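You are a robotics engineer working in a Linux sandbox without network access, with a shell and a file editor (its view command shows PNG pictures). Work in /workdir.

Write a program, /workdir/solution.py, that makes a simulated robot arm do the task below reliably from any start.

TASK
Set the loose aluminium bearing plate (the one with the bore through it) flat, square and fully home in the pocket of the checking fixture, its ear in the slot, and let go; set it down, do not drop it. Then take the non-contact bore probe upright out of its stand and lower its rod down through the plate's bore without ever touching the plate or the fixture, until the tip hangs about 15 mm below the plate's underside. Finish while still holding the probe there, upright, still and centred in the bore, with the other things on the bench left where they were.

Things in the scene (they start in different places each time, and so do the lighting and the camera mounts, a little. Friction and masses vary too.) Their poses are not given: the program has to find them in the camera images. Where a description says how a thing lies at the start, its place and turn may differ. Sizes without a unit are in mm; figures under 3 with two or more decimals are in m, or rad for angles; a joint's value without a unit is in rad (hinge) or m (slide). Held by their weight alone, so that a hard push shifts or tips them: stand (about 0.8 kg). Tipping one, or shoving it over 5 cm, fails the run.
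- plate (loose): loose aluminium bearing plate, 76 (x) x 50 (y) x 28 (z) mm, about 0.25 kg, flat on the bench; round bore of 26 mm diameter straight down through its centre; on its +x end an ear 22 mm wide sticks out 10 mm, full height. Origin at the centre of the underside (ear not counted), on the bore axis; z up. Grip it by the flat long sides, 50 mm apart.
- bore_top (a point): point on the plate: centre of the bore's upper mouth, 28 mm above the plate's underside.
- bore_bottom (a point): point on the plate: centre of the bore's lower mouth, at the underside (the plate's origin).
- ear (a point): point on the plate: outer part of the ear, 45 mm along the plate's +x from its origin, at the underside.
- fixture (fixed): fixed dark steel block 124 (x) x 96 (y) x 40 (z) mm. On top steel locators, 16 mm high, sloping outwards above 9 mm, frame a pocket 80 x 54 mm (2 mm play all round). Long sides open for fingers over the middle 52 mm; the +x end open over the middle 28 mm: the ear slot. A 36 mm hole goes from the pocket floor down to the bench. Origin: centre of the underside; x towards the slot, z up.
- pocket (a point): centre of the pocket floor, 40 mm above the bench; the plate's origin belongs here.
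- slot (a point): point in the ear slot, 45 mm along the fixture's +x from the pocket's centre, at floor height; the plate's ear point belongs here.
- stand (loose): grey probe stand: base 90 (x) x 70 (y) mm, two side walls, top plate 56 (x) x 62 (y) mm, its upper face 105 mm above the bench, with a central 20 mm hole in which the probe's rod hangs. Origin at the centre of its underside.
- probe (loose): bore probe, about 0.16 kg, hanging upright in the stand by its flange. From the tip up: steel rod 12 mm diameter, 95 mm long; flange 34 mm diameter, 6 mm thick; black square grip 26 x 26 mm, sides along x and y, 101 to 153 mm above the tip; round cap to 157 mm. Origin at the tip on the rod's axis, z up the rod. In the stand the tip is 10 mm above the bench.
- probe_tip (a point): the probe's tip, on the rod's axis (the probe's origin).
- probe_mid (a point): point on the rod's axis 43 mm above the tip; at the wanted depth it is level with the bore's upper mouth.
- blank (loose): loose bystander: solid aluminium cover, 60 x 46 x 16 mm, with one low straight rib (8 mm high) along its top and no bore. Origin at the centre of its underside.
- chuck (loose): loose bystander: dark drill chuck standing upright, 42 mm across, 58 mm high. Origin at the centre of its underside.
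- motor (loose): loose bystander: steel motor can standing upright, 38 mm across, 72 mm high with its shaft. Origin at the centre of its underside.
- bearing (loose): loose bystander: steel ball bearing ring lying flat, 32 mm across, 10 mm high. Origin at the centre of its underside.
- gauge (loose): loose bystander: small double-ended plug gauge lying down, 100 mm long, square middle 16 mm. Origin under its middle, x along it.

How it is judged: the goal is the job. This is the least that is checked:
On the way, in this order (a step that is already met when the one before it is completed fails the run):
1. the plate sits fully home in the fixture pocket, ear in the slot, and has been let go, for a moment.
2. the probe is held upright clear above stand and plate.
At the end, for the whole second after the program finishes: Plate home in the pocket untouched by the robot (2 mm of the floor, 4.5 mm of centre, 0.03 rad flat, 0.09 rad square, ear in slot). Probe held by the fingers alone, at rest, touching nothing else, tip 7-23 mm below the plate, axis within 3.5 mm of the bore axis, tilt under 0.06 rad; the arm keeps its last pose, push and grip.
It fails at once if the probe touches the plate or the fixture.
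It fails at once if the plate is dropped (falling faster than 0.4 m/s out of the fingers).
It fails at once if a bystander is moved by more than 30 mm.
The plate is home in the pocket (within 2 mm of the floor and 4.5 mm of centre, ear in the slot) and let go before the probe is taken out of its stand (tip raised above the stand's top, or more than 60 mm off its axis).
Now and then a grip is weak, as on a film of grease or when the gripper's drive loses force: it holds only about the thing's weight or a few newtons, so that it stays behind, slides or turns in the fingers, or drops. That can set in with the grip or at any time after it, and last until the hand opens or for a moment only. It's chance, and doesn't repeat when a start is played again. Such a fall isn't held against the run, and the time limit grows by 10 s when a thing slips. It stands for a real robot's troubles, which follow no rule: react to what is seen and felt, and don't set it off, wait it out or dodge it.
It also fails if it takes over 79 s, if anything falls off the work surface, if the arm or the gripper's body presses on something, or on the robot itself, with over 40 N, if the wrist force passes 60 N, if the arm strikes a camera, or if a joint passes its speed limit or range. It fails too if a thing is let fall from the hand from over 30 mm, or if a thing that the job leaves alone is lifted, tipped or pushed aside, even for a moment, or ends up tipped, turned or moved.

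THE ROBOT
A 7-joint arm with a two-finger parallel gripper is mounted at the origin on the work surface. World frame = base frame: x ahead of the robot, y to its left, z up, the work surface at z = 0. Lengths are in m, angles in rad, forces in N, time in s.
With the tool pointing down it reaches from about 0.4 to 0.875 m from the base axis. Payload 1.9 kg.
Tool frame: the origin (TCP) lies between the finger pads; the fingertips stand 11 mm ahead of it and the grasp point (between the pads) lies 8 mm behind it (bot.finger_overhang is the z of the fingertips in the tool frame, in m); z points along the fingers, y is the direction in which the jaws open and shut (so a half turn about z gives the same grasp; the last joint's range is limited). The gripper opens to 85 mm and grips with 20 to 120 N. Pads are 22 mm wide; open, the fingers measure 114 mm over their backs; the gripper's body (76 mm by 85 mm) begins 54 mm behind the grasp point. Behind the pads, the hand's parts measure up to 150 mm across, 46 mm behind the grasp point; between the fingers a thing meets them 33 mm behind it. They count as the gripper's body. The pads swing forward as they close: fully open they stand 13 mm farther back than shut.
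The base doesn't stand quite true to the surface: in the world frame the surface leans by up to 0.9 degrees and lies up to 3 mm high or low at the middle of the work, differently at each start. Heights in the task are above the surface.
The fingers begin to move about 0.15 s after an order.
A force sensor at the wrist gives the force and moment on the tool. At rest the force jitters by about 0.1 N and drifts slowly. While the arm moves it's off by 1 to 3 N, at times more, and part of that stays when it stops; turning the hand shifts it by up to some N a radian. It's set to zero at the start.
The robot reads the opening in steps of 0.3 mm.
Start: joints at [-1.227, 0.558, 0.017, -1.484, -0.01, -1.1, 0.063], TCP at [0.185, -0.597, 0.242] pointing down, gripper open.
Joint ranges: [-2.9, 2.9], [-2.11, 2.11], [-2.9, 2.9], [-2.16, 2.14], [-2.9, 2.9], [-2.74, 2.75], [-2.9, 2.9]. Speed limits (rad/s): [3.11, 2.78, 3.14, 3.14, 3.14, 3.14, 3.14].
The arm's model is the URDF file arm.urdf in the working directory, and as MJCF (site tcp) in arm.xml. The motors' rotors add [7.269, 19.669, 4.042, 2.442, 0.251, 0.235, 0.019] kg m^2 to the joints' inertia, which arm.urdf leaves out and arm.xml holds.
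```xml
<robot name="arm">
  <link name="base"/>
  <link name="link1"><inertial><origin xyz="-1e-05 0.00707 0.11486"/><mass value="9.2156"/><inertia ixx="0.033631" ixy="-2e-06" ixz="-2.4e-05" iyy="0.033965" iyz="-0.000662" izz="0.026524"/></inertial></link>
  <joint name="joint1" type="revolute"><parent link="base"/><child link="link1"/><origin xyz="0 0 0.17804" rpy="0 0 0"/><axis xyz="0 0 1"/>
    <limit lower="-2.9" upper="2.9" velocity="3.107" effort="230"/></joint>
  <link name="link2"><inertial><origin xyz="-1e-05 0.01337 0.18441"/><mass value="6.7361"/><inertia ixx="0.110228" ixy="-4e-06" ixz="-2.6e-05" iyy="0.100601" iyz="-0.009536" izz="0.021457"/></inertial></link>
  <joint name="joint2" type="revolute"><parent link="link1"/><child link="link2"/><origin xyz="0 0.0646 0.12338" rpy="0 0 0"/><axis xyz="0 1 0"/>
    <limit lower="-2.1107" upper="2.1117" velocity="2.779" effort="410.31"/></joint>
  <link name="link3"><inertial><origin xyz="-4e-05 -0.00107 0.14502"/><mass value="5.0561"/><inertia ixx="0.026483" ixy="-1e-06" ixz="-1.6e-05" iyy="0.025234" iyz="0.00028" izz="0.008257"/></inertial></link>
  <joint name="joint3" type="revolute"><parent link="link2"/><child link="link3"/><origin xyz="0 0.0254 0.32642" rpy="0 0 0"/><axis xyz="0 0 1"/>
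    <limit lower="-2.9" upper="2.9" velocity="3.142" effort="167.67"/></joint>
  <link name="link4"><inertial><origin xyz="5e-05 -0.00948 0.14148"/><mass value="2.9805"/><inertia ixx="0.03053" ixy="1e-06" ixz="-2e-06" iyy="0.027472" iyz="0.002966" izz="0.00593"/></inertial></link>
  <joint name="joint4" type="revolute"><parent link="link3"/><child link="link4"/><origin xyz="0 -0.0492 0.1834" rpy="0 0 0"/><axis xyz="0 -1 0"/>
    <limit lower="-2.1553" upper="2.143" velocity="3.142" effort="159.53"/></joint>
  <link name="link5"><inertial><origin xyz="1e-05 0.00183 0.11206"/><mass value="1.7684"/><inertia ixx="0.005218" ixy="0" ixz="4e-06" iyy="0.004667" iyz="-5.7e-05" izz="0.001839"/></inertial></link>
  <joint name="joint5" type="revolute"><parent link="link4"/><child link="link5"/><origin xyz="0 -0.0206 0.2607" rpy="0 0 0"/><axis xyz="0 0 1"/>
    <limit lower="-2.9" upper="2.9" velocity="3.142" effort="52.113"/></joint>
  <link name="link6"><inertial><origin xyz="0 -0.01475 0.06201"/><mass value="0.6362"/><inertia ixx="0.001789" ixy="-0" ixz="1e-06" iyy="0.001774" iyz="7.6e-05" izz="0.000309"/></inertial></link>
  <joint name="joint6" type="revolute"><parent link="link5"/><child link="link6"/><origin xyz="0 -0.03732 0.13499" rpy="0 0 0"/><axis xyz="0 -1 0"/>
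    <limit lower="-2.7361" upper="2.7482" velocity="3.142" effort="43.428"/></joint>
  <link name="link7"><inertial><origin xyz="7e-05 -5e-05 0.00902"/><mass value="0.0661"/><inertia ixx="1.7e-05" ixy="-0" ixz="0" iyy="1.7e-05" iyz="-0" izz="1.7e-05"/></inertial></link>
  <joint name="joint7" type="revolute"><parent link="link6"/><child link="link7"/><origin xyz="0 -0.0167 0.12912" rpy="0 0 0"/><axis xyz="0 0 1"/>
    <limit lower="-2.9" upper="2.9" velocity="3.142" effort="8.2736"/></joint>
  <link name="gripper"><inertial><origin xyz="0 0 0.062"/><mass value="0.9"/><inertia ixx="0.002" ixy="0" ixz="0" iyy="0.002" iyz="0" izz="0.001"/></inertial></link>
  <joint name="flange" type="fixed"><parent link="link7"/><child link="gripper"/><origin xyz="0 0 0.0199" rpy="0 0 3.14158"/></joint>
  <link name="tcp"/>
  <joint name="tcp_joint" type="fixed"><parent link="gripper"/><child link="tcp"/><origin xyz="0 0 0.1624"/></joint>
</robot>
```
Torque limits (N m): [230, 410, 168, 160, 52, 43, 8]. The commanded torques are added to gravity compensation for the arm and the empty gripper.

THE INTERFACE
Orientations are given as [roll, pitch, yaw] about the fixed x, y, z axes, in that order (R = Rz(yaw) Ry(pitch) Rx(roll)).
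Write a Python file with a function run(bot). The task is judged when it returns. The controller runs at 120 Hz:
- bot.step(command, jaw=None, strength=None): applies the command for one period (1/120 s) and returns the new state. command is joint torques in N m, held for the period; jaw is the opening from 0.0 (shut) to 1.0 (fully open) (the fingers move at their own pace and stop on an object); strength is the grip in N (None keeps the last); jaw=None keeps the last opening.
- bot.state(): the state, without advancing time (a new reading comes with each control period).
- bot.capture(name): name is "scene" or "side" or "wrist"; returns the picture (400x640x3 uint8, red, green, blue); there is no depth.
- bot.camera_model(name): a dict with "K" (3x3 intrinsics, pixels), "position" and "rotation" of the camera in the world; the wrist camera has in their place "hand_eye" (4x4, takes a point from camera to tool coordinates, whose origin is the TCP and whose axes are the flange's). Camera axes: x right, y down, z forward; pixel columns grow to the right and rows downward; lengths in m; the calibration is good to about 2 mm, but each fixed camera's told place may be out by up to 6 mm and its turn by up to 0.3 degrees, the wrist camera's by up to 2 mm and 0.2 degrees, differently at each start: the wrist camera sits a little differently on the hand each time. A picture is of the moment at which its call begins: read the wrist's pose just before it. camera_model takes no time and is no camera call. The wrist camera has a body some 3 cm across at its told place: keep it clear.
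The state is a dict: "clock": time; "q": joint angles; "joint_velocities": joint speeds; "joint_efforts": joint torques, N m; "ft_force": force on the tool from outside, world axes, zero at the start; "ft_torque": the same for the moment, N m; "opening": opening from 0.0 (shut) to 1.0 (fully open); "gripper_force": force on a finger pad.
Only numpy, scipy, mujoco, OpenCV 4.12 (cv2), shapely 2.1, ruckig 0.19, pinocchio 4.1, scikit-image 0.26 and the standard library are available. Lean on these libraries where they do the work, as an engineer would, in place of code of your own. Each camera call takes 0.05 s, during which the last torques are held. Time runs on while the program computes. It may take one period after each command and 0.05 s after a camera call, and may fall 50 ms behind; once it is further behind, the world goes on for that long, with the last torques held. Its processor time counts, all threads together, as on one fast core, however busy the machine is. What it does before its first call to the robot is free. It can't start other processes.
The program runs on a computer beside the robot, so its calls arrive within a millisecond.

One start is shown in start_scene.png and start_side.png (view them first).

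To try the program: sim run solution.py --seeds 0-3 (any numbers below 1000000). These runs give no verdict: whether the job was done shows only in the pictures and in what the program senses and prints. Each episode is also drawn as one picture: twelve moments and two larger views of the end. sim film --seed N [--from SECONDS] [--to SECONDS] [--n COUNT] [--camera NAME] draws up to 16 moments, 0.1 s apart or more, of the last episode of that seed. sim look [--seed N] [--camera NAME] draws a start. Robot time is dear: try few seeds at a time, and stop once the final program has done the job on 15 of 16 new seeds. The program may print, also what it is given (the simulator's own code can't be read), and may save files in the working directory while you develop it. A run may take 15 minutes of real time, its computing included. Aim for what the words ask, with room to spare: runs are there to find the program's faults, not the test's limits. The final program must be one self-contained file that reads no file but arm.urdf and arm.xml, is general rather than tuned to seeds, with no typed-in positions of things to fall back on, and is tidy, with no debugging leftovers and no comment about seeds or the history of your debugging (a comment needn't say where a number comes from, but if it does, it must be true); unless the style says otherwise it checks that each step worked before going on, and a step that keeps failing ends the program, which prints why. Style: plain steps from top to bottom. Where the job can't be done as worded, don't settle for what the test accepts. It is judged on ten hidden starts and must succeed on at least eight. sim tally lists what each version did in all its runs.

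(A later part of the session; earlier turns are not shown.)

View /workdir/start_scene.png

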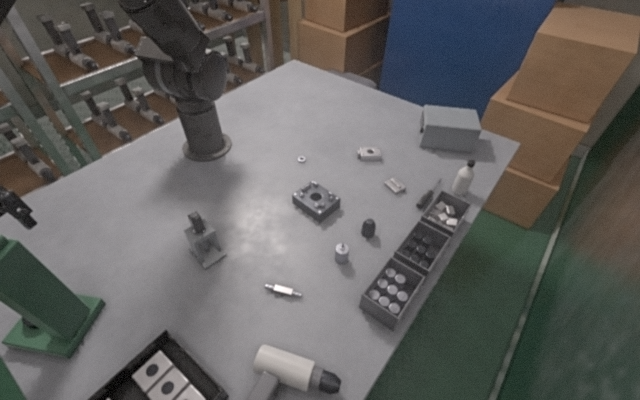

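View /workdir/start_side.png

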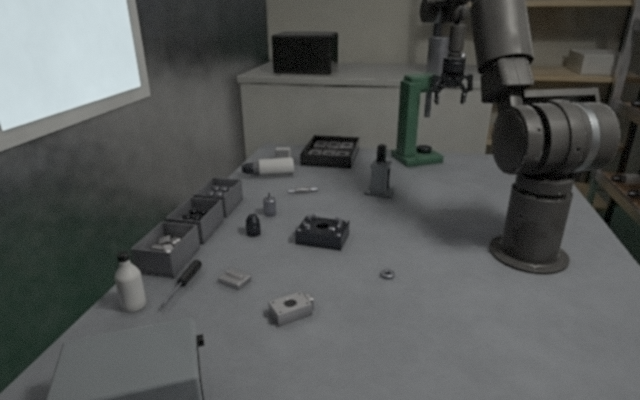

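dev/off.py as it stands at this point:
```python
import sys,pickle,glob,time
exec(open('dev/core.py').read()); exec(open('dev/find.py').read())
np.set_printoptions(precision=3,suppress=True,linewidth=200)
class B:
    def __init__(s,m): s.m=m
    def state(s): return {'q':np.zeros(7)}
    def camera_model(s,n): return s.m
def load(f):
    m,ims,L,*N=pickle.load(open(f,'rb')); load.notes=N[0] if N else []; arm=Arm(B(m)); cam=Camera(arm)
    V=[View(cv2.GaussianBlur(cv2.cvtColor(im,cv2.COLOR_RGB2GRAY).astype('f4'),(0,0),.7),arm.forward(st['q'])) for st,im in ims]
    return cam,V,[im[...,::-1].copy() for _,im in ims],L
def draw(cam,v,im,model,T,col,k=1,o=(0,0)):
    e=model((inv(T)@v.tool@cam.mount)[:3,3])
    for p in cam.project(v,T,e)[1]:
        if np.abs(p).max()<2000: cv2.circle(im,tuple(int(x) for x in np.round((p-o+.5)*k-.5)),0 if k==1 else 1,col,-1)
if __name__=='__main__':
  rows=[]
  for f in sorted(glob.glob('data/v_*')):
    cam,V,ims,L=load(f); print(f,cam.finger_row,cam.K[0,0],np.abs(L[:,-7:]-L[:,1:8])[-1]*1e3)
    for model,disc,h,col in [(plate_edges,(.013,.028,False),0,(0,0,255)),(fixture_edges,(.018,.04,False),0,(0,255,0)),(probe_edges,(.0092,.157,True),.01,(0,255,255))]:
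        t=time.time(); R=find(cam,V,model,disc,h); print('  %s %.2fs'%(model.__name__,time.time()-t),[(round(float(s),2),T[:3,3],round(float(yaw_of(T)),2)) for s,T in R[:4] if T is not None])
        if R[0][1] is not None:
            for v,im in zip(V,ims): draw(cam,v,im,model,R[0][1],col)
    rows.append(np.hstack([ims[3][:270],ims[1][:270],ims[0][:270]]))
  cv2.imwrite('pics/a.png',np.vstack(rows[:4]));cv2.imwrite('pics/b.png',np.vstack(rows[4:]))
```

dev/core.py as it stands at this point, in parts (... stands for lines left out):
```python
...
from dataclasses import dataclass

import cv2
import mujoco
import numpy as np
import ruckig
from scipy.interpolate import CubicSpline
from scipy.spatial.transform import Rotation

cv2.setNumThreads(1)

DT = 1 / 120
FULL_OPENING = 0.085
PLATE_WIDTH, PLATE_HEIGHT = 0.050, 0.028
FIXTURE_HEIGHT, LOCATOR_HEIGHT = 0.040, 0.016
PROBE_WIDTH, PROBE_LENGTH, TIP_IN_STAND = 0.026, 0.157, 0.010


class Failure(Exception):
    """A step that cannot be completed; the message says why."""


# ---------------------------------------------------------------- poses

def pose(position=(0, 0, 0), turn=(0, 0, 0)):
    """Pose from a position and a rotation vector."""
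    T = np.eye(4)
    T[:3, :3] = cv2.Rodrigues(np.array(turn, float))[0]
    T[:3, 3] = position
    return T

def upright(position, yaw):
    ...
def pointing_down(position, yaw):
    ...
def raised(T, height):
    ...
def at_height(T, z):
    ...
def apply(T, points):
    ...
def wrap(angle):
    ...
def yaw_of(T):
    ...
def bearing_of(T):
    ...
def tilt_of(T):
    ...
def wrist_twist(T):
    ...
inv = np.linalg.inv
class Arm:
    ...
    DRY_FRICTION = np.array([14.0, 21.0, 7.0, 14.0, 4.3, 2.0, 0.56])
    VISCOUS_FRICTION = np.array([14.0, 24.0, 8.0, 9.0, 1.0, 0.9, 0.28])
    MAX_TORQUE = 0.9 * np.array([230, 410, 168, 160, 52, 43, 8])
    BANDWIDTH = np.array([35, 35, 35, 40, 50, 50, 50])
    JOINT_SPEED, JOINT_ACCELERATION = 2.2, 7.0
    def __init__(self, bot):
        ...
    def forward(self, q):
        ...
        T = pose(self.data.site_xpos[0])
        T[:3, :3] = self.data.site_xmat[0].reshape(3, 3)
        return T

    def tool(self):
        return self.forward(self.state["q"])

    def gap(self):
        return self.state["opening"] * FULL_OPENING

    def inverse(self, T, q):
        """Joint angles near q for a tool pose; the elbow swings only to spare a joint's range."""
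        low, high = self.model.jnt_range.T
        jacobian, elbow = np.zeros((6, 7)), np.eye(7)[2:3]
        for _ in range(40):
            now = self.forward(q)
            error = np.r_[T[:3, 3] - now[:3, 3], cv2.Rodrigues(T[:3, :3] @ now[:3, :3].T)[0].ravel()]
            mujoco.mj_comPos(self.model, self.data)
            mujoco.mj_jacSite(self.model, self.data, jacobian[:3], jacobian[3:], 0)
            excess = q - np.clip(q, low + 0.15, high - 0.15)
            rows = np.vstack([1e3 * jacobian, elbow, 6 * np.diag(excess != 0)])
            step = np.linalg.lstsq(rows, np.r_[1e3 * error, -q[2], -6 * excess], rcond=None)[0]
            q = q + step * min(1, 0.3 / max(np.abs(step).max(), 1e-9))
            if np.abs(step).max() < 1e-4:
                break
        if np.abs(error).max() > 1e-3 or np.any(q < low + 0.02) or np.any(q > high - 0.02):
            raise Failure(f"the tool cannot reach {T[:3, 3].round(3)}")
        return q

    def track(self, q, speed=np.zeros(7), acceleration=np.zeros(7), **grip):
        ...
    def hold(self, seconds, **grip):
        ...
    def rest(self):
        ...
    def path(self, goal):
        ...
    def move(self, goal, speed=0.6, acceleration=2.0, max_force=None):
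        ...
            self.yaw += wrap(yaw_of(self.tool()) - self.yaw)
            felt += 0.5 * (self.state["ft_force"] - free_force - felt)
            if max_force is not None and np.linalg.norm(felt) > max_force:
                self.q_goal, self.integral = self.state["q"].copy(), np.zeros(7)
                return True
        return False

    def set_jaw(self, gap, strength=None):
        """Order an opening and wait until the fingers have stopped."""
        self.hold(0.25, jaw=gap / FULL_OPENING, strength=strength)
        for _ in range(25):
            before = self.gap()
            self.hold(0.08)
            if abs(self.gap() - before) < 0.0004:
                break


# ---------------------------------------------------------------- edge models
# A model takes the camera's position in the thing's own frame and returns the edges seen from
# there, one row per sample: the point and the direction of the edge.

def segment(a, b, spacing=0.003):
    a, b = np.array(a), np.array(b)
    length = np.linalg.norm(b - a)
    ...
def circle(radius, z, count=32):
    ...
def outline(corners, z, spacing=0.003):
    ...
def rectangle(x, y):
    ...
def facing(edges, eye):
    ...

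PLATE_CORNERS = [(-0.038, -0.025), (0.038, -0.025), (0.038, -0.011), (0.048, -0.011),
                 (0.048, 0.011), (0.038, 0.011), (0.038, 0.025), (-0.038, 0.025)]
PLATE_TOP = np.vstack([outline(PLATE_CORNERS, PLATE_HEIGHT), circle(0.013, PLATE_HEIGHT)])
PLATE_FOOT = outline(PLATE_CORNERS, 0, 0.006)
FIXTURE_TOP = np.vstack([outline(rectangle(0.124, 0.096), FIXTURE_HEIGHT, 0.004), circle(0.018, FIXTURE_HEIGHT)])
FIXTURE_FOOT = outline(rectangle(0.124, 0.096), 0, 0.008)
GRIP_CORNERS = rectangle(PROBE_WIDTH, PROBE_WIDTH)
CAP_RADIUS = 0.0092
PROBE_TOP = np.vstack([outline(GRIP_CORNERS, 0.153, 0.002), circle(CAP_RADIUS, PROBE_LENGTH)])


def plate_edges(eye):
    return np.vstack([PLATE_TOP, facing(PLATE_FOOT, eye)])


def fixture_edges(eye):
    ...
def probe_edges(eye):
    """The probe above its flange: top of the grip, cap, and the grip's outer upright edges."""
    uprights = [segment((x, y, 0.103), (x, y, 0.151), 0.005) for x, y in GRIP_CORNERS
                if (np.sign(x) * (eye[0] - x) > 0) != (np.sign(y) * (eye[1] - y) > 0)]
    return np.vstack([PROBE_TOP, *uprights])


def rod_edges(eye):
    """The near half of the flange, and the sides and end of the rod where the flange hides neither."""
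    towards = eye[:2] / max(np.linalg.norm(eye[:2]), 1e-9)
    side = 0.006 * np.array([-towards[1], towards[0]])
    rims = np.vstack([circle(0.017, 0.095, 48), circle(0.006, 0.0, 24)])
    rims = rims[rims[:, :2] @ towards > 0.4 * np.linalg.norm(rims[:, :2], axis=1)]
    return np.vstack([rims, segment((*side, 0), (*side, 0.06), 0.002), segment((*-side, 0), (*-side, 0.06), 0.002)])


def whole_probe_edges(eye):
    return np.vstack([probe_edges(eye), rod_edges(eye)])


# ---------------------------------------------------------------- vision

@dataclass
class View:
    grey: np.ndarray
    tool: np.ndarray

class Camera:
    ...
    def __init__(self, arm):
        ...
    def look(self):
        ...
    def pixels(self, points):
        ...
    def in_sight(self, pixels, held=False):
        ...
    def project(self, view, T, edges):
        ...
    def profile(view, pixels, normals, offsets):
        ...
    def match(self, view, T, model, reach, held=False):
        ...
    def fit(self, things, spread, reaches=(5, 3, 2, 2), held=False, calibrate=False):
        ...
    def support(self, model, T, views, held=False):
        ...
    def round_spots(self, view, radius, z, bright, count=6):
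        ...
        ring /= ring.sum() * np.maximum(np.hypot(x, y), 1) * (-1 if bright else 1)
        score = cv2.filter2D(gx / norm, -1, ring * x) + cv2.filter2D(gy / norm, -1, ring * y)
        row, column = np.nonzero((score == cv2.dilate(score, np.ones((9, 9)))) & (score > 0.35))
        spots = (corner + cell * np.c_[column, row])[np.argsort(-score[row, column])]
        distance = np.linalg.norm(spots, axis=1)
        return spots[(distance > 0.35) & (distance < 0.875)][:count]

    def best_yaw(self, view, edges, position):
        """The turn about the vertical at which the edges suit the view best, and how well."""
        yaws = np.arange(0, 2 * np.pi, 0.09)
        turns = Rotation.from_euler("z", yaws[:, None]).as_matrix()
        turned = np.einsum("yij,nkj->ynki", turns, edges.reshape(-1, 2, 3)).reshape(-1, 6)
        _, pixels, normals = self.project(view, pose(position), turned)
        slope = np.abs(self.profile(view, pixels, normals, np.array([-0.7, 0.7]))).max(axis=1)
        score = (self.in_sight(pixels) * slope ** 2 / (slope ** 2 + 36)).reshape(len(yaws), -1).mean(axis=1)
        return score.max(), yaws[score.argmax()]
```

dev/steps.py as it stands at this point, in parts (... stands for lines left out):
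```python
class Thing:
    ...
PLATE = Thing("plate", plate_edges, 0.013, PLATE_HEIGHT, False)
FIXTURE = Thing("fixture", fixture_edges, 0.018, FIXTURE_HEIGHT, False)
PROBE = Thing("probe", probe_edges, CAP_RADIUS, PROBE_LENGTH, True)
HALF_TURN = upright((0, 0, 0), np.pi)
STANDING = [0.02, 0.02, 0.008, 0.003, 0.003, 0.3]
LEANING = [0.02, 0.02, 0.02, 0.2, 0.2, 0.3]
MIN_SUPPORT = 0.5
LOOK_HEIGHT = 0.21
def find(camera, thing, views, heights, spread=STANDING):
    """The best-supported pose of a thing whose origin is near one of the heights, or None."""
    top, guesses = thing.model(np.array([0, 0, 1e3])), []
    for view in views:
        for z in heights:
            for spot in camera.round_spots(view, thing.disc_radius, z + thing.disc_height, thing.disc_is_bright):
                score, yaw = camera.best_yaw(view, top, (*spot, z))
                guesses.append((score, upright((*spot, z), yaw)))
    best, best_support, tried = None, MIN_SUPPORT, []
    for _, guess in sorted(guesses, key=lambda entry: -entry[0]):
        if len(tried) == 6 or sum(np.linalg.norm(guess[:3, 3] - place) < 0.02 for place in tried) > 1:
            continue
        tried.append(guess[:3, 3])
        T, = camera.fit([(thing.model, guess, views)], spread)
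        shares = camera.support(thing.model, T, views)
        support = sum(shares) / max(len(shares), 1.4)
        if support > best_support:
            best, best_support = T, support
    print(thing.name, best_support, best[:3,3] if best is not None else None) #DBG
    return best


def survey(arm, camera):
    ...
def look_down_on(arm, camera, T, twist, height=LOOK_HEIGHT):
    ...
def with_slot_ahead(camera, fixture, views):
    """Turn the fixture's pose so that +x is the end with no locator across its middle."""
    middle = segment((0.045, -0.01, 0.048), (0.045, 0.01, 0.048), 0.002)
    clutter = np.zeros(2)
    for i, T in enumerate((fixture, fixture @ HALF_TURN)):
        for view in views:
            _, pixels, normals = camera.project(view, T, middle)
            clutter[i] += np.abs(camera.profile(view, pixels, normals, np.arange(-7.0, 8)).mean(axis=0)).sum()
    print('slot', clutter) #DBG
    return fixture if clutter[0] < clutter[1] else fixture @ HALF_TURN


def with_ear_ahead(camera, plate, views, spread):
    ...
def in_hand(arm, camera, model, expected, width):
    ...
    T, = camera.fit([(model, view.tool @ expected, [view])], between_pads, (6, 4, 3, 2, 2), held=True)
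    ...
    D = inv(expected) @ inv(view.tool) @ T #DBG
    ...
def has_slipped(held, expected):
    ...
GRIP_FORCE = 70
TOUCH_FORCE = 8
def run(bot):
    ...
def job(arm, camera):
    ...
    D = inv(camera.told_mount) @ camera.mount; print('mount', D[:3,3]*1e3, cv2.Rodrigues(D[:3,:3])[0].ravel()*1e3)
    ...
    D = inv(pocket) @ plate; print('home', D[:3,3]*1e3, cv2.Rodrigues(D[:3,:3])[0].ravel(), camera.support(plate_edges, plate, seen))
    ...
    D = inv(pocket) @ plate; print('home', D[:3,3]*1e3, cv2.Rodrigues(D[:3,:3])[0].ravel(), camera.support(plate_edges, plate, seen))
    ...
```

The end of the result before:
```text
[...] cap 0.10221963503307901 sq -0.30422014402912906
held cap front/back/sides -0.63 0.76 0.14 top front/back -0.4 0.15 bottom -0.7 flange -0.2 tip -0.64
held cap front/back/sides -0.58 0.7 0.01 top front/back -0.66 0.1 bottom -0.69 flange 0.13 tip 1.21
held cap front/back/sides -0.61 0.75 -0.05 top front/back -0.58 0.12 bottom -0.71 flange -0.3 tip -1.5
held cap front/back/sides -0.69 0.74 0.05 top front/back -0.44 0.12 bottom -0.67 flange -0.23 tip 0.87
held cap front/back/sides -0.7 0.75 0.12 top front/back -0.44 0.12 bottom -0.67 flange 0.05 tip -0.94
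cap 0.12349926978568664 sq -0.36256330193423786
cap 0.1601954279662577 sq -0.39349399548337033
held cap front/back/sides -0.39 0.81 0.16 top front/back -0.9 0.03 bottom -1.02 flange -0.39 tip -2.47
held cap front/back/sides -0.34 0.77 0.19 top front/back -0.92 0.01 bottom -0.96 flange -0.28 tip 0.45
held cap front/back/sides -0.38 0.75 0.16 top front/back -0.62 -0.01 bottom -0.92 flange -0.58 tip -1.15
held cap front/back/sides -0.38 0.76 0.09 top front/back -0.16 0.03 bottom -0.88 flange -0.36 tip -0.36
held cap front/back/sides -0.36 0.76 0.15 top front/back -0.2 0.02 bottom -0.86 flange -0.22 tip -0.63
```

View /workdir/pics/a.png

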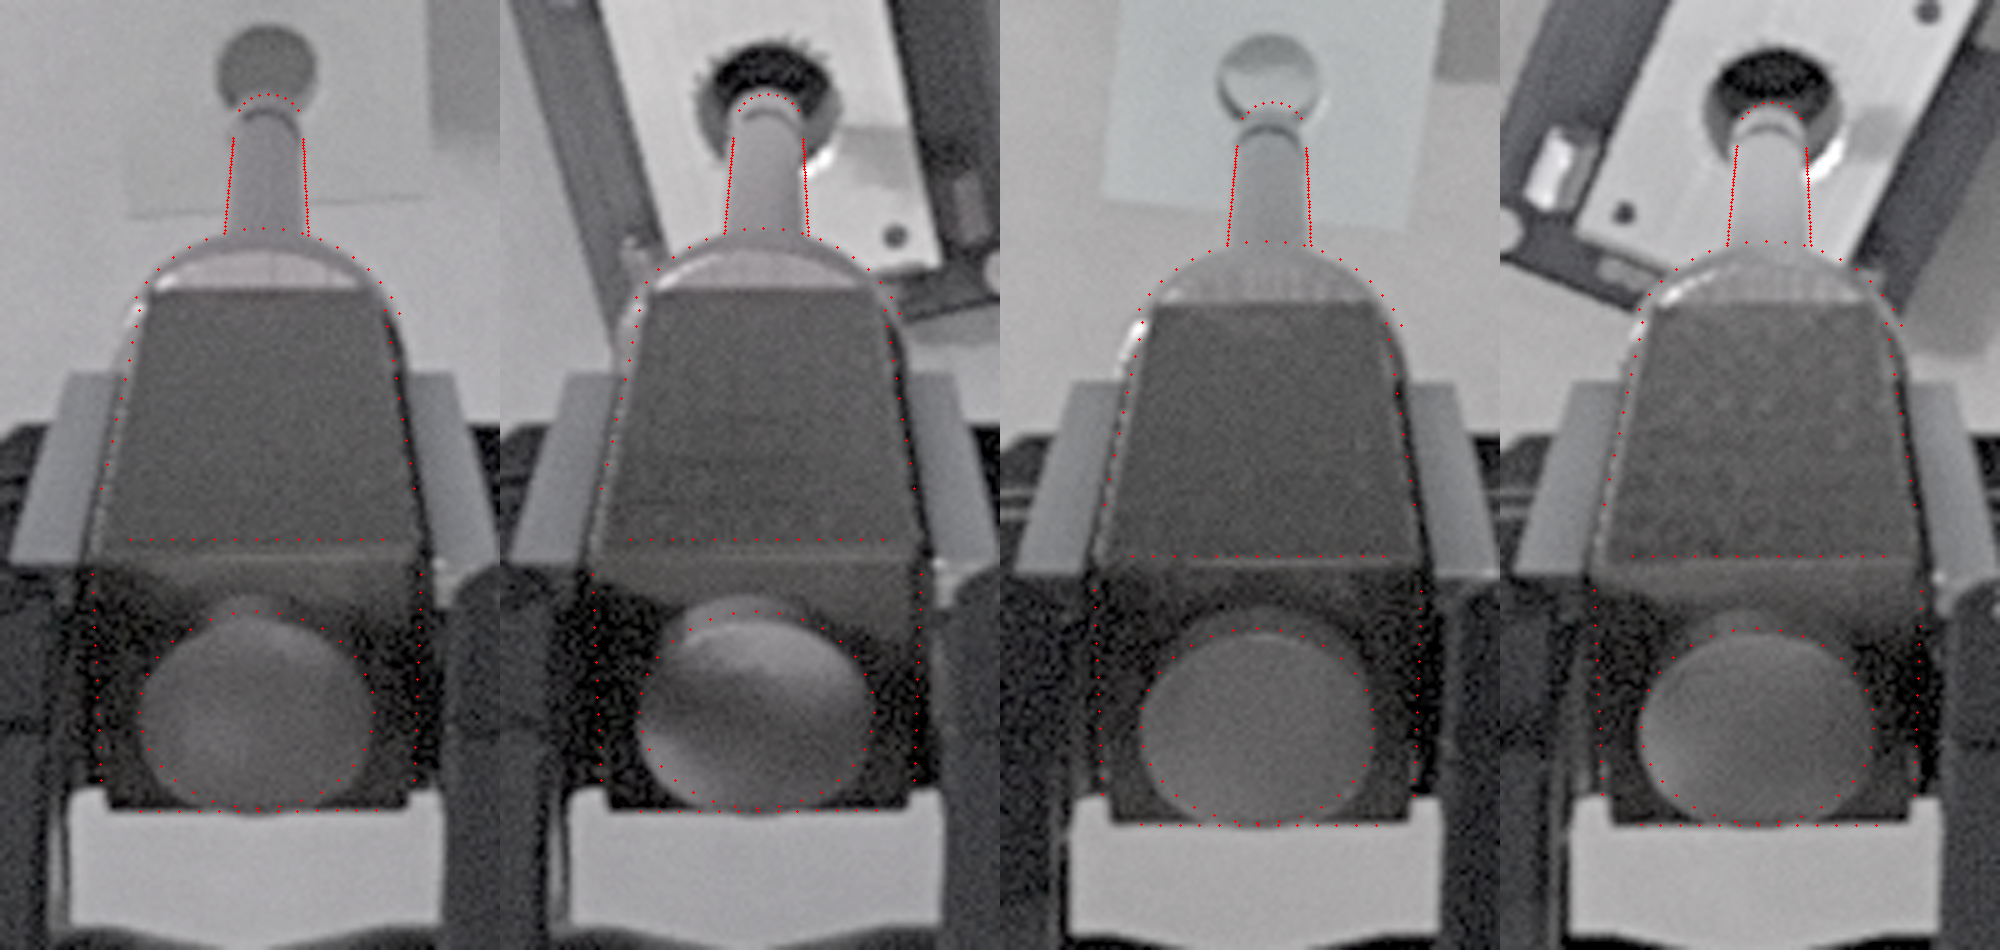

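```bash
cd /workdir; python - <<'E'
s=open('dev/core.py').read()
def rep(a,b):
    global s
    assert s.count(a)==1,a
    s=s.replace(a,b)
rep(s[s.index('    def set_jaw('):s.index('# ---------------------------------------------------------------- edge models')],'''    def open_to(self, gap, wait=True):
        self.hold(DT, jaw=gap / FULL_OPENING)
        deadline = self.state["clock"] + 1.5
        while wait and self.gap() < gap - 0.003:
            if self.state["clock"] > deadline:
                raise Failure("the fingers do not open")
            self.hold(DT)

    def grip(self, force):
        """Close gently, then tighten. The pads swing forward as they squeeze, so the arm gives way."""
        self.forward(self.q_goal)
        to_joints = np.linalg.pinv(self.jacobian())[:, :3]
        free_force, gaps = self.state["ft_force"].copy(), []

        def give_way(strength):
            push = self.state["ft_force"] - free_force
            speed = to_joints @ push * 3e-4 * max(0, 1 - 4 / max(np.linalg.norm(push), 1e-6))
            self.track(self.q_goal + speed * DT, speed, jaw=0.0, strength=strength)

        while len(gaps) < 36 or (gaps[-10] - gaps[-1] > 0.0004 and len(gaps) < 300):
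            give_way(20)
            gaps.append(self.gap())
        for strength in np.r_[np.linspace(20, force, 30), np.full(24, force)]:
            give_way(strength)


''')
rep('''    def gap(self):''','''    def jacobian(self):
        """The tool's Jacobian at the joint angles last given to forward."""
        J = np.zeros((6, 7))
        mujoco.mj_comPos(self.model, self.data)
        mujoco.mj_jacSite(self.model, self.data, J[:3], J[3:], 0)
        return J

    def gap(self):''')
rep('''        jacobian, elbow = np.zeros((6, 7)), np.eye(7)[2:3]
''','')
rep('''            mujoco.mj_comPos(self.model, self.data)
            mujoco.mj_jacSite(self.model, self.data, jacobian[:3], jacobian[3:], 0)
            excess''','            excess')
rep('[1e3 * jacobian, elbow,','[1e3 * self.jacobian(), np.eye(7)[2],')
rep('''GRIP_CORNERS = rectangle(PROBE_WIDTH, PROBE_WIDTH)
CAP_RADIUS = 0.0092
''','''GRIP_CORNERS, CAP_RADIUS = rectangle(0.025, 0.025), 0.0093  # as they appear in the pictures
GRIP_FOOT = outline(GRIP_CORNERS, 0.101, 0.0015)
''')
rep('''top of the grip, cap, and the grip's outer upright edges."""''','''the cap, and the grip's top, foot and outer upright edges."""''')
rep('np.vstack([PROBE_TOP, *uprights])','np.vstack([PROBE_TOP, facing(GRIP_FOOT, eye), *uprights])')
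rep(s[s.index('def rod_edges'):s.index('# ---------------------------------------------------------------- vision')],'''def held_probe_edges(eye):
    """The probe as seen from the hand: also the near rim of the flange and the sides of the rod."""
    rim = circle(0.017, 0.095, 48)
    rim = rim[rim[:, :2] @ eye[:2] > 0.4 * 0.017 * np.linalg.norm(eye[:2])]
    side = 0.006 * np.array([-eye[1], eye[0]]) / np.linalg.norm(eye[:2])
    rod = [segment((*xy, 0.01), (*xy, 0.06), 0.004) for xy in (side, -side)]
    return np.vstack([probe_edges(eye), rim, *rod])


def transformed(T, edges):
    return np.c_[apply(T, edges[:, :3]), edges[:, 3:] @ T[:3, :3].T]


''')
rep(s[s.index('    def best_yaw'):],'''    def best_of(self, view, edges, poses, held=False):
        """Of the candidate poses, the one at which the edges suit the view best: (score, pose)."""
        placed = np.einsum("pij,nkj->pnki", poses[:, :3, :3], edges.reshape(-1, 2, 3), optimize=True)
        placed[:, :, 0] += poses[:, None, :3, 3]
        _, pixels, normals = self.project(view, np.eye(4), placed.reshape(-1, 6))
        slope = np.abs(self.profile(view, pixels, normals, np.array([-0.7, 0.7]))).max(axis=1)
        score = self.in_sight(pixels, held) * slope ** 2 / (slope ** 2 + 36)
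        score = score.reshape(len(poses), -1).mean(axis=1)
        return score.max(), poses[score.argmax()]
''')
rep('from scipy.spatial.transform import Rotation\n','')
rep('''

# ---------------------------------------------------------------- poses''','''

class Setback(Exception):
    """A try that went wrong but left the hand empty, so that another can follow."""


# ---------------------------------------------------------------- poses''')
open('dev/core.py','w').write(s)
E
cat > dev/steps.py <<'E'


# ---------------------------------------------------------------- finding things

@dataclass
class Thing:
    """An edge model, the level disc on top by which it is first spotted, and its gripped width."""
    name: str
    model: callable
    disc_radius: float
    disc_height: float
    disc_is_bright: bool
    held_model: callable = None
    width: float = None


PLATE = Thing("plate", plate_edges, 0.013, PLATE_HEIGHT, False, plate_edges, PLATE_WIDTH)
FIXTURE = Thing("fixture", fixture_edges, 0.018, FIXTURE_HEIGHT, False)
PROBE = Thing("probe", probe_edges, CAP_RADIUS, PROBE_LENGTH, True, held_probe_edges, PROBE_WIDTH)

# How far a pose may be from its first guess, along and about its own axes.
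STANDING = [0.02, 0.02, 0.008, 0.003, 0.003, 0.3]
LEANING = [0.02, 0.02, 0.02, 0.1, 0.1, 0.3]
BETWEEN_PADS = [0.0003, 0.0005, 0.005, 0.003, 0.05, 0.005]

HALF_TURN = upright((0, 0, 0), np.pi)
ALL_TURNS = np.array([upright((0, 0, 0), yaw) for yaw in np.arange(0, 2 * np.pi, 0.09)])
ALL_SLIPS = np.array([pose((0, 0, slide), (0, pitch, 0))
                      for slide in np.arange(0, 0.031, 0.002) for pitch in np.arange(-0.2, 0.21, 0.04)])
MIN_SUPPORT = 0.55
LOOK_HEIGHT = 0.22


def find(camera, thing, views, heights, spread=STANDING):
    """The best-supported pose of a thing whose origin is near one of the heights, or None."""
    top = thing.model(np.array([0, 0, 1e3]))
    guesses = [camera.best_of(view, top, pose((*spot, z)) @ ALL_TURNS) for view in views for z in heights
               for spot in camera.round_spots(view, thing.disc_radius, z + thing.disc_height, thing.disc_is_bright)]
    best, best_support, tried = None, MIN_SUPPORT, []
    for _, guess in sorted(guesses, key=lambda entry: -entry[0]):
        if len(tried) == 6 or sum(np.linalg.norm(guess[:3, 3] - place) < 0.02 for place in tried) > 1:
            continue
        tried.append(guess[:3, 3])
        T, = camera.fit([(thing.model, guess, views)], spread)
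        shares = camera.support(thing.model, T, views)
        support = sum(shares) / max(len(shares), 1.3)  # one view alone counts for less
        if support > best_support:
            best, best_support = T, support
    print(thing.name, '%.2f'%best_support, best[:3,3] if best is not None else None, end='; ') #DBG
    return best


def survey(arm, camera, radius=0.50):
    """Pictures from along an arc high over the arm's reach."""
    views = []
    for bearing in np.array([-0.66, -0.22, 0.22, 0.66]) * (1 if bearing_of(arm.tool()) < 0 else -1):
        arm.move(pointing_down((radius * np.cos(bearing), radius * np.sin(bearing), 0.42), bearing), 0.8, 3.0)
        views.append(camera.look())
    return views


def look_at(arm, camera, T, twist, height=LOOK_HEIGHT, ahead=0.05, aside=0.0):
    """A picture from above a thing, with the wrist turned by twist; by default from straight above."""
    if arm.tool()[2, 3] < height - 0.035:
        arm.move(at_height(arm.tool(), height - 0.02))
    arm.move(pointing_down((*T[:2, 3], height), bearing_of(T) - twist) @ pose((-ahead, aside, 0)))
    return camera.look()


def look_from_two_sides(arm, camera, T, height=LOOK_HEIGHT):
    twist = np.clip(wrist_twist(arm.tool()), -2.0, 2.0)
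    return [look_at(arm, camera, T, twist, height, 0.02, aside) for aside in (0.045, -0.045)]


def with_slot_ahead(camera, fixture, views):
    """Turn the fixture's pose so that +x is the end with no locator across its middle."""
    middle = segment((0.045, -0.01, 0.048), (0.045, 0.01, 0.048), 0.002)
    ways, clutter = (fixture, fixture @ HALF_TURN), np.zeros(2)
    for i, T in enumerate(ways):
        for view in views:
            _, pixels, normals = camera.project(view, T, middle)
            clutter[i] += np.abs(camera.profile(view, pixels, normals, np.arange(-7.0, 8)).mean(axis=0)).sum()
    print('slot', clutter) #DBG
    if clutter.max() < 1.3 * clutter.min():
        raise Failure("the fixture's slot cannot be told from its closed end")
    return ways[clutter.argmin()]


def refit_plate(camera, guess, views, spread):
    """Fit the plate with its ear at either end and keep the better; None if neither suits the views."""
    fits = [camera.fit([(plate_edges, T, views)], spread)[0] for T in (guess, guess @ HALF_TURN)]
    supports = [np.mean(camera.support(plate_edges, T, views) or [0]) for T in fits]
    print('ear', np.array(supports)) #DBG
    return fits[np.argmax(supports)] if max(supports) > MIN_SUPPORT else None


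def in_hand(arm, camera, thing, gripped):
    """Pose in the tool frame of a thing that was gripped at the given pose, or None if it is not there."""
    view = camera.look()
    if abs(arm.gap() - thing.width) > 0.004:
        print('%.1f gap'%arm.state['clock'], arm.gap()) #DBG
        return None

    def model(eye):
        """The thing's edges about the pads, which is where it would turn."""
        return transformed(gripped, thing.held_model(apply(inv(gripped), eye)))

    def refine(guess):
        T, = camera.fit([(model, guess, [view])], BETWEEN_PADS, (4, 3, 2), held=True)
        return np.mean(camera.support(model, T, [view], held=True) or [0]), T

    _, slipped = camera.best_of(view, model(camera.mount[:3, 3])[::2], view.tool @ ALL_SLIPS, held=True)
    support, T = max(refine(view.tool), refine(slipped), key=lambda entry: entry[0])
    D = inv(view.tool) @ T #DBG
    print('%.1f held %.2f'%(arm.state['clock'], support), D[:3,3]*1e3, cv2.Rodrigues(D[:3,:3])[0].ravel(), '%.1f %.0f'%(arm.gap()*1e3, arm.state['gripper_force'])) #DBG
    arm.bot.notes.append((len(arm.bot.ims)-1, thing.held_model.__name__, T @ gripped, camera.mount.copy(), view.tool @ gripped)) #DBG
    return inv(view.tool) @ T @ gripped if support > 0.4 else None


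def has_moved(now, before, distance=0.003, angle=0.05):
    """Whether a held thing is gone, or has slid or turned between the pads."""
    if now is None:
        return True
    change = now @ inv(before)
    return np.linalg.norm(change[:3, 3]) > distance or tilt_of(change) > angle


# ---------------------------------------------------------------- the steps

TRIES = 4
GRIP_FORCE, TOUCH_FORCE, BUMP_FORCE = 70, 8, 14
PLATE_GRIP = (0.003, 0, 0.015)  # the tool's place on the plate, over its centre of mass
PROBE_GRIP = (0, 0, 0.125)
PLATE_GAP, PROBE_GAP = 0.068, 0.050
PLATE_CARRY_HEIGHT = 0.085  # of its underside; the bystanders are up to 72 mm high
TIP_CARRY_HEIGHT = 0.135  # the stand is 105 mm high
TIP_DEPTH = 0.015


def find_everything(arm, camera):
    """Rise from the start, survey the bench, and return the rough poses and the pictures."""
    start = arm.tool()
    arm.move(pointing_down((*(0.85 * start[:2, 3]), 0.42), yaw_of(start)), 0.8, 3.0)
    views = []
    for radius in (0.50, 0.60, 0.42):
        views += survey(arm, camera, radius)
        found = {thing.name: find(camera, thing, views, [z])
                 for thing, z in ((PLATE, 0), (FIXTURE, 0), (PROBE, TIP_IN_STAND))}
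        missing = [name for name, T in found.items() if T is None]
        if not missing:
            return *found.values(), views
    raise Failure("not found on the bench: " + ", ".join(missing))


def measure_closely(arm, camera, plate, fixture, probe, views):
    """Refine the poses; opposite wrist turns also show how the camera really sits on the hand."""
    of_fixture = [look_at(arm, camera, fixture, twist) for twist in (1.5, -1.5)]
    of_plate = [look_at(arm, camera, plate, -0.8)]
    plate, fixture, probe = camera.fit([(plate_edges, plate, views + of_plate),
                                        (fixture_edges, fixture, views + of_fixture),
                                        (probe_edges, probe, views)], STANDING, (3, 3, 2, 2), calibrate=True)
    D = inv(camera.told_mount) @ camera.mount; print('\nmount', D[:3,3]*1e3, cv2.Rodrigues(D[:3,:3])[0].ravel()*1e3, np.array(camera.support(fixture_edges, fixture, of_fixture))) #DBG
    plate = refit_plate(camera, plate, views + of_plate, STANDING)
    if plate is None or np.mean(camera.support(fixture_edges, fixture, of_fixture) or [0]) < MIN_SUPPORT:
        raise Failure("a closer look does not confirm the plate and the fixture")
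    return plate, with_slot_ahead(camera, fixture, of_fixture) @ pose((0, 0, FIXTURE_HEIGHT)), probe


def take_hold(arm, thing, tool, gap):
    """Come down over a thing and grip it."""
    arm.open_to(gap, wait=False)
    arm.move(at_height(tool, max(tool[2, 3] + 0.06, LOOK_HEIGHT - 0.03)))
    arm.move(tool @ pose((0, 0, -0.05)), 0.4)
    if arm.move(tool, 0.07, 0.6, BUMP_FORCE):
        arm.move(tool @ pose((0, 0, -0.05)), 0.1)
        raise Setback(f"the fingers met something on the way down to the {thing.name}")
    arm.grip(GRIP_FORCE)
    if abs(arm.gap() - thing.width) > 0.004:
        let_go(arm, gap)
        raise Setback(f"the fingers did not close on the {thing.name}")


def set_down(arm, tool, clearance):
    """Lower a held thing towards the tool pose at which it should land. Returns whether it touched."""
    return (arm.move(raised(tool, clearance), 0.03, 0.3, TOUCH_FORCE)
            or arm.move(raised(tool, -0.005), 0.008, 0.3, TOUCH_FORCE))


def let_go(arm, gap):
    arm.open_to(gap)
    arm.move(arm.tool() @ pose((0, 0, -0.045)), 0.15, 1.0)


def carry(arm, tool, height):
    """Gently up to a tool height, and across to above a tool pose."""
    arm.move(at_height(arm.forward(arm.q_goal), height), 0.2, 0.6)
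    arm.move(at_height(tool, height), 0.35, 0.8)


def passes_near(a, b, obstacle):
    line = np.linspace(a[:2, 3], b[:2, 3], 30)
    return np.linalg.norm(line - obstacle[:2, 3], axis=1).min() < 0.14


def move_plate_to_pocket(arm, camera, plate, pocket, probe):
    """One try at picking the plate up and setting it down in the pocket."""
    grip = min((pointing_down(PLATE_GRIP, yaw) for yaw in (0, np.pi)),
               key=lambda G: max(abs(wrist_twist(T @ G)) for T in (plate, pocket)))
    gripped = inv(grip)
    height = PLATE_GRIP[2] + pocket[2, 3] - FIXTURE_HEIGHT + PLATE_CARRY_HEIGHT
    if passes_near(plate, pocket, probe):
        height += 0.10
    take_hold(arm, PLATE, plate @ grip, PLATE_GAP)

    arm.move(raised(plate @ grip, 0.012), 0.08, 0.5)
    if has_moved(in_hand(arm, camera, PLATE, gripped), gripped):
        if arm.gap() > PLATE_WIDTH - 0.004:
            set_down(arm, plate @ grip, 0.006)
        let_go(arm, PLATE_GAP)
        raise Setback("the plate slipped as it was lifted")

    carry(arm, pocket @ grip, height)
    held = in_hand(arm, camera, PLATE, gripped)
    if held is None:
        if arm.gap() > PLATE_WIDTH - 0.004:
            carry(arm, plate @ grip, height)
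            set_down(arm, plate @ grip, 0.01)
        let_go(arm, FULL_OPENING)
        raise Setback("the plate slipped as it was carried")

    arm.move(raised(pocket @ inv(held), LOCATOR_HEIGHT + 0.005), 0.1, 0.5)
    touched = set_down(arm, pocket @ inv(held), 0.003)
    error = (inv(pocket) @ arm.tool() @ held)[2, 3]
    print('%.1f touch'%arm.state['clock'], touched, (inv(pocket) @ arm.tool() @ held)[:3,3]*1e3, arm.state['ft_force']) #DBG
    let_go(arm, PLATE_GAP)
    if not touched or abs(error) > 0.003:
        raise Setback("the plate did not land on the pocket floor as expected")


def locate_plate(arm, camera, guess, pocket):
    """Look for the plate where it should be, then around there, then all over the bench."""
    bench = pocket[2, 3] - FIXTURE_HEIGHT
    heights = [bench, pocket[2, 3] + LOCATOR_HEIGHT / 2]
    views = look_from_two_sides(arm, camera, guess)
    plate = refit_plate(camera, guess, views, LEANING)
    if plate is None:
        plate = find(camera, PLATE, views, heights, LEANING)
    if plate is None:
        guess = find(camera, PLATE, survey(arm, camera), heights, LEANING)
        if guess is None:
            raise Failure("the plate is not to be found lying on a face")
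        views = look_from_two_sides(arm, camera, guess)
        plate = refit_plate(camera, guess, views, LEANING)
    if plate is None:
        raise Failure("a closer look does not confirm the plate")
    print('leaning', (inv(pocket) @ plate)[:3,3]*1e3, tilt_of(plate)) #DBG
    if tilt_of(plate) < 0.07:
        plate, = camera.fit([(plate_edges, upright(plate[:3, 3], yaw_of(plate)), views)], STANDING, (2, 2))
    return plate


def is_home(plate, pocket):
    offset = inv(pocket) @ plate
    print('%s home'%'', offset[:3,3]*1e3, tilt_of(offset), yaw_of(offset)) #DBG
    return np.abs(offset[:3, 3]).max() < 0.003 and tilt_of(offset) < 0.03 and abs(yaw_of(offset)) < 0.08


def seat_plate(arm, camera, plate, pocket, probe):
    """Returns the plate's pose once it is seen to lie home in the pocket."""
    for _ in range(TRIES):
        try:
            move_plate_to_pocket(arm, camera, plate, pocket, probe)
        except Setback as why:
            print("Setback:", why)
        nearest = min((plate, pocket), key=lambda T: np.linalg.norm((T - arm.tool())[:2, 3]))
        plate = locate_plate(arm, camera, nearest, pocket)
        if is_home(plate, pocket):
            return plate
    raise Failure(f"the plate is not home in the pocket after {TRIES} tries")


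def locate_probe(arm, camera, guess):
    """The probe's pose in its stand, turned to the pair of flats that suits the wrist best."""
    views = look_from_two_sides(arm, camera, guess, 0.26)
    probe, = camera.fit([(probe_edges, guess, views)], STANDING)
    print('probe', (probe-guess)[:3,3]*1e3, np.array(camera.support(probe_edges, probe, views))) #DBG
    if np.mean(camera.support(probe_edges, probe, views) or [0]) < MIN_SUPPORT:
        probe = find(camera, PROBE, views, [guess[2, 3]])
    if probe is None:
        raise Failure("the probe is not in its stand")
    return probe @ upright((0, 0, 0), np.round(wrist_twist(probe) / (np.pi / 2)) * np.pi / 2)


def return_probe(arm, camera, probe, gripped, why):
    """Hang a probe that has slipped back in its stand, so that it can be gripped afresh."""
    carry(arm, probe @ inv(gripped), probe[2, 3] + TIP_CARRY_HEIGHT + PROBE_GRIP[2] + 0.02)
    held = in_hand(arm, camera, PROBE, gripped)
    if held is None:
        raise Failure(why + ", and is lost from the fingers")
    arm.move(raised(probe @ inv(held), 0.105), 0.1, 0.5)
    set_down(arm, probe @ inv(held), 0.004)
    if (arm.tool() @ held)[2, 3] > probe[2, 3] + 0.015:
        raise Failure(why + ", and does not go back into its stand")
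    let_go(arm, PROBE_GAP)
    raise Setback(why)


def move_probe_to_bore(arm, camera, probe, plate):
    """One try at taking the probe from its stand and hanging it in the bore."""
    grip = pointing_down(PROBE_GRIP, 0)
    gripped = inv(grip)
    goal = plate @ upright((0, 0, -TIP_DEPTH), wrist_twist(plate))
    above_mouth = TIP_DEPTH + PLATE_HEIGHT + 0.015
    take_hold(arm, PROBE, probe @ grip, PROBE_GAP)

    for lift in (0.02, 0.07):
        arm.move(raised(probe @ grip, lift), 0.15, 0.6)
        if has_moved(in_hand(arm, camera, PROBE, gripped), gripped):
            if arm.gap() > PROBE_WIDTH - 0.004:
                set_down(arm, probe @ grip, 0.015)
            let_go(arm, PROBE_GAP)
            raise Setback("the probe slipped as it was lifted")

    carry(arm, goal @ grip, probe[2, 3] - TIP_IN_STAND + TIP_CARRY_HEIGHT + PROBE_GRIP[2])
    held = in_hand(arm, camera, PROBE, gripped)
    for height, speed in ((above_mouth, 0.15), (0, 0.06)):
        if has_moved(held, gripped, 0.02, 0.15):
            return_probe(arm, camera, probe, gripped, "the probe slipped as it was carried")
        arm.move(raised(goal @ inv(held), above_mouth), speed, 0.4)
        arm.move(raised(goal @ inv(held), height), speed, 0.4)
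        held = in_hand(arm, camera, PROBE, gripped)

    for _ in range(TRIES):
        if held is None:
            raise Failure("the probe slipped out of the fingers at the bore")
        offset = inv(goal) @ arm.tool() @ held
        print('%.1f end'%arm.state['clock'], offset[:3,3]*1e3, tilt_of(offset)) #DBG
        if np.linalg.norm(offset[:2, 3]) > 0.0015 or abs(offset[2, 3]) > 0.002 or tilt_of(offset) > 0.03:
            arm.move(goal @ inv(held), 0.03, 0.2)
        arm.hold(0.3)
        before, held = held, in_hand(arm, camera, PROBE, gripped)
        if not has_moved(held, before, 0.0007, 0.015):
            return
    return_probe(arm, camera, probe, gripped, "the probe keeps slipping in the bore")


def insert_probe(arm, camera, probe, plate):
    for _ in range(TRIES):
        probe = locate_probe(arm, camera, probe)
        try:
            return move_probe_to_bore(arm, camera, probe, plate)
        except Setback as why:
            print("Setback:", why)
    raise Failure(f"the probe is not in the bore after {TRIES} tries")


def run(bot):
    bot = Rec(bot); bot.notes=[]; np.set_printoptions(precision=3, suppress=True) #DBG
    arm = Arm(bot)
    bot.arm = arm #DBG
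    camera = Camera(arm)
    try:
        plate, fixture, probe, views = find_everything(arm, camera)
        plate, pocket, probe = measure_closely(arm, camera, plate, fixture, probe, views)
        plate = seat_plate(arm, camera, plate, pocket, probe)
        insert_probe(arm, camera, probe, plate)
        print("Done: the plate is home and the probe is held in its bore.")
    except Failure as why:
        print("Stopped:", why)
    arm.hold(0.1)
    bot.save('r') #DBG
E
cat > dev/build.sh <<'E'
cat dev/core.py dev/collect.py dev/steps.py > dev/dbg.py
cat dev/core.py dev/steps.py | grep -v '#DBG' > solution.py
E
sh dev/build.sh; sim run dev/dbg.py --seeds 4-7
```

```text
seed 4: ran (33.51 s, 0.39 s of it while the program computed)
  peaks (forces smoothed over 0.04 s; joint_speed as a share of its limit): {'wrist_N': 15.7, 'joint_speed': 0.68}
  printed:
    plate 0.81 [ 0.527  0.315 -0.002]; fixture 0.79 [ 0.574  0.002 -0.001]; probe 0.77 [ 0.5   -0.322  0.01 ]; 
    mount [-0.309  1.124  0.463] [0.08  0.381 2.324] [0.775 0.774]
    ear [0.846 0.755]
    slot [ 15.806 452.357]
    12.9 held 0.67 [0.005 0.054 0.294] [-0.     0.006  0.001] 48.7 72
    15.4 held 0.63 [-0.055  0.218  0.212] [ 0.     0.011 -0.005] 48.7 73
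    17.3 touch True [ 0.145 -0.058 -0.446] [-0.635 -0.342  8.167]
    ear [0.881 0.79 ]
    leaning [1.065 0.126 0.703] 0.0346827279657944
     home [0.237 0.127 0.419] 0.0031067464580671676 -0.005310295254368492
    probe [ 0.027 -0.205 -0.147] [0.771 0.8  ]
    25.8 held 0.59 [-0.536  0.108  0.551] [-0.001 -0.003 -0.   ] 25.2 69
    26.7 held 0.68 [-0.541  0.051  0.474] [ 0.001 -0.005 -0.   ] 25.2 69
    29.0 held 0.68 [-0.567  0.065  0.64 ] [-0.    -0.002  0.   ] 25.2 69
    30.1 held 0.67 [-0.635  0.069  0.723] [-0.    -0.003  0.001] 25.2 69
    31.6 held 0.73 [-0.482  0.14   0.448] [ 0.001 -0.002  0.001] 25.2 69
    31.6 end [ 0.414 -0.041  0.45 ] 0.001960861398716865
    32.1 held 0.72 [-0.493  0.113  0.453] [ 0.001 -0.002  0.001] 25.2 69
    Done: the plate is home and the probe is held in its bore.
    data/r_1799218021003.pkl
seed 5: ran (48.25 s, 0.36 s of it while the program computed)
  peaks (forces smoothed over 0.04 s; joint_speed as a share of its limit): {'wrist_N': 16.87, 'joint_speed': 0.68}
  printed:
    plate 0.92 [ 0.44  -0.322 -0.01 ]; fixture 0.75 [ 0.535  0.147 -0.003]; probe 0.78 [0.522 0.328 0.011]; 
    mount [-0.884  1.966  0.853] [-0.676  0.195 -0.91 ] [0.693 0.754]
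    ear [0.913 0.819]
    slot [285.327  29.813]
    13.4 held 0.67 [-0.197  0.035  0.107] [-0.     0.008 -0.002] 48.7 72
    16.4 held 0.69 [-0.165 -0.152  0.124] [-0.     0.012  0.004] 48.7 72
    18.2 touch True [ 0.091  0.045 -0.078] [-2.512 -1.538  7.386]
    ear [0.803 0.765]
    leaning [2.055 0.848 0.822] 0.07944114927622327
     home [2.055 0.848 0.822] 0.07374846877900373 -0.004161822919238822
    24.2 held 0.69 [-0.213 -0.22   1.027] [-0.    -0.026 -0.002] 48.4 72
    25.3 held 0.64 [-0.423 -0.214  1.372] [ 0.    -0.028  0.001] 48.4 72
    26.9 touch True [0.264 0.175 1.75 ] [-2.549 -0.854  7.584]
    ear [0.801 0.728]
    leaning [1.523 0.715 1.146] 0.08772289269858123
     home [1.523 0.715 1.146] 0.08282347310145952 -0.005620700768755562
    32.8 held 0.65 [-0.161 -0.214  1.165] [-0.    -0.03   0.001] 48.4 72
    34.0 held 0.62 [-0.409 -0.221  1.537] [ 0.    -0.035  0.001] 48.4 72
    35.5 touch True [0.22  0.044 2.   ] [-2.514 -1.474  7.317]
    ear [0.791 0.739]
    leaning [1.271 0.661 1.127] 0.09125373474870596
     home [1.271 0.661 1.127] 0.08632509304251869 -0.008643655849632541
    41.5 held 0.65 [-0.23  -0.206  1.338] [-0.    -0.032  0.001] 48.4 73
    42.6 held 0.60 [-0.369 -0.266  1.413] [ 0.    -0.031  0.001] 48.4 73
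    44.2 touch True [0.235 0.041 2.383] [-2.542 -1.046  7.633]
    ear [0.798 0.73 ]
    leaning [1.119 0.467 1.135] 0.09060718637300283
     home [1.119 0.467 1.135] 0.08596214259411554 -0.008197070949198382
    Stopped: the plate is not home in the pocket after 4 tries
    data/r_1799218038963.pkl
seed 6: ran (74.5 s, 0.36 s of it while the program computed)
  peaks (forces smoothed over 0.04 s; joint_speed as a share of its limit): {'wrist_N': 16.59, 'joint_speed': 0.69}
  printed:
    plate 0.85 [ 0.477 -0.23   0.002]; fixture 0.79 [ 0.639 -0.106  0.001]; probe 0.86 [0.388 0.319 0.015]; 
    mount [-1.045  1.164  0.437] [1.237 1.135 1.554] [0.844 0.805]
    ear [0.87  0.789]
    slot [ 16.794 715.459]
    12.4 held 0.70 [-0.063  0.216  0.884] [-0.     0.016 -0.008] 48.4 73
    14.5 held 0.68 [0.053 0.093 0.317] [ 0.     0.014 -0.001] 48.4 73
    16.4 touch True [0.141 0.086 0.035] [-3.823 -0.156  7.122]
    ear [0.845 0.847]
    leaning [0.012 0.079 1.099] 0.008708152059485734
     home [-0.161  0.147  1.131] 0.0032298642934341015 3.1413595767613756
    25.8 held 0.74 [ 0.109 -0.02   1.44 ] [ 0. -0. -0.] 48.4 73
    30.4 held 0.66 [-0.173 -0.032  0.932] [-0.     0.032  0.001] 48.4 73
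    31.3 touch True [ 0.34  -0.043 15.59 ] [-0.919  0.166 10.428]
    Setback: the plate did not land on the pocket floor as expected
    ear [0.822 0.913]
    leaning [0.537 0.013 8.765] 0.187563395233403
     home [0.537 0.013 8.765] 0.18540148702543457 -3.1393367498557794
    41.2 held 0.68 [-0.13  -0.049  4.911] [0.    0.035 0.001] 48.1 80
    Setback: the plate slipped as it was lifted
    ear [0.915 0.843]
    leaning [0.146 0.105 8.814] 0.18895395343256288
     home [0.146 0.105 8.814] 0.1866525794570023 3.13919713714739
    49.8 held 0.71 [ 0.047 -0.033  2.597] [-0.     0.028  0.   ] 48.4 72
    54.4 held 0.74 [ 0.603 -0.032  2.776] [-0.    -0.017 -0.001] 48.4 72
    56.3 touch True [ 0.159 -0.055 -0.46 ] [ 1.866 -2.345  7.286]
    ear [0.741 0.912]
    leaning [-0.813  0.66   0.901] 0.03431694127186406
     home [-0.449 -0.092  0.885] 0.0020479417191902804 9.169339558316948e-05
    probe [-0.154  0.115 -0.655] [0.757 0.842]
    66.3 held 0.66 [-0.365 -0.002 -0.154] [-0.    -0.005 -0.   ] 25.2 69
    67.2 held 0.75 [-0.454 -0.098 -0.025] [ 0.001 -0.005  0.   ] 25.2 69
    70.0 held 0.72 [-0.625 -0.047  0.377] [0.001 0.001 0.001] 25.2 69
    71.1 held 0.74 [-0.65  -0.065  0.493] [0.002 0.002 0.   ] 25.2 69
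    72.6 held 0.76 [-0.666 -0.068  0.559] [0.002 0.003 0.   ] 25.2 69
    72.6 end [0.259 0.022 0.14 ] 0.0013265181714307728
    73.0 held 0.75 [-0.644 -0.049  0.585] [0.002 0.004 0.   ] 25.2 69
    Done: the plate is home and the probe is held in its bore.
    data/r_1799218065701.pkl
seed 7: ran (33.42 s, 0.31 s of it while the program computed)
  peaks (forces smoothed over 0.04 s; joint_speed as a share of its limit): {'wrist_N': 14.5, 'joint_speed': 0.68}
  printed:
    plate 0.83 [0.419 0.316 0.003]; fixture 0.77 [0.624 0.022 0.001]; probe 0.83 [ 0.357 -0.302  0.006]; 
    mount [0.383 0.814 0.295] [ 0.706 -1.022  2.402] [0.728 0.882]
    ear [0.852 0.788]
    slot [ 19.8   419.634]
    12.6 held 0.71 [-0.1   -0.106  0.281] [ 0.     0.008 -0.   ] 48.4 73
    15.1 held 0.72 [-0.027 -0.038  0.386] [ 0.     0.009 -0.001] 48.4 73
    17.0 touch True [ 0.119  0.011 -0.41 ] [-2.925  0.578  9.561]
    ear [0.886 0.79 ]
    leaning [1.339 0.016 0.898] 0.043434619185865185
     home [ 0.257 -0.217  0.484] 0.0040159847870406985 -0.0015072438330051717
    probe [ 0.163 -0.2   -0.261] [0.783 0.861]
    25.5 held 0.64 [-0.198 -0.055  0.268] [-0.001  0.002  0.001] 25.2 69
    26.4 held 0.70 [-0.223 -0.079  0.369] [0.001 0.003 0.001] 25.2 69
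    29.0 held 0.73 [-0.362 -0.233  0.657] [0.003 0.007 0.001] 25.2 69
    30.0 held 0.74 [-0.368 -0.155  0.581] [0.001 0.004 0.001] 25.2 69
    31.5 held 0.76 [-0.366 -0.226  0.599] [0.003 0.006 0.001] 25.2 69
    31.5 end [0.255 0.228 0.178] 0.0019899929239149635
    32.0 held 0.76 [-0.359 -0.19   0.616] [0.003 0.006 0.001] 25.2 69
    Done: the plate is home and the probe is held in its bore.
    data/r_1799218021360.pkl
seed 4 drawn, picture: /workdir/pics/film_16_4.png
seed 5 drawn, picture: /workdir/pics/film_16_5.png
seed 6 drawn, picture: /workdir/pics/film_16_6.png
seed 7 drawn, picture: /workdir/pics/film_16_7.png
4 run
```

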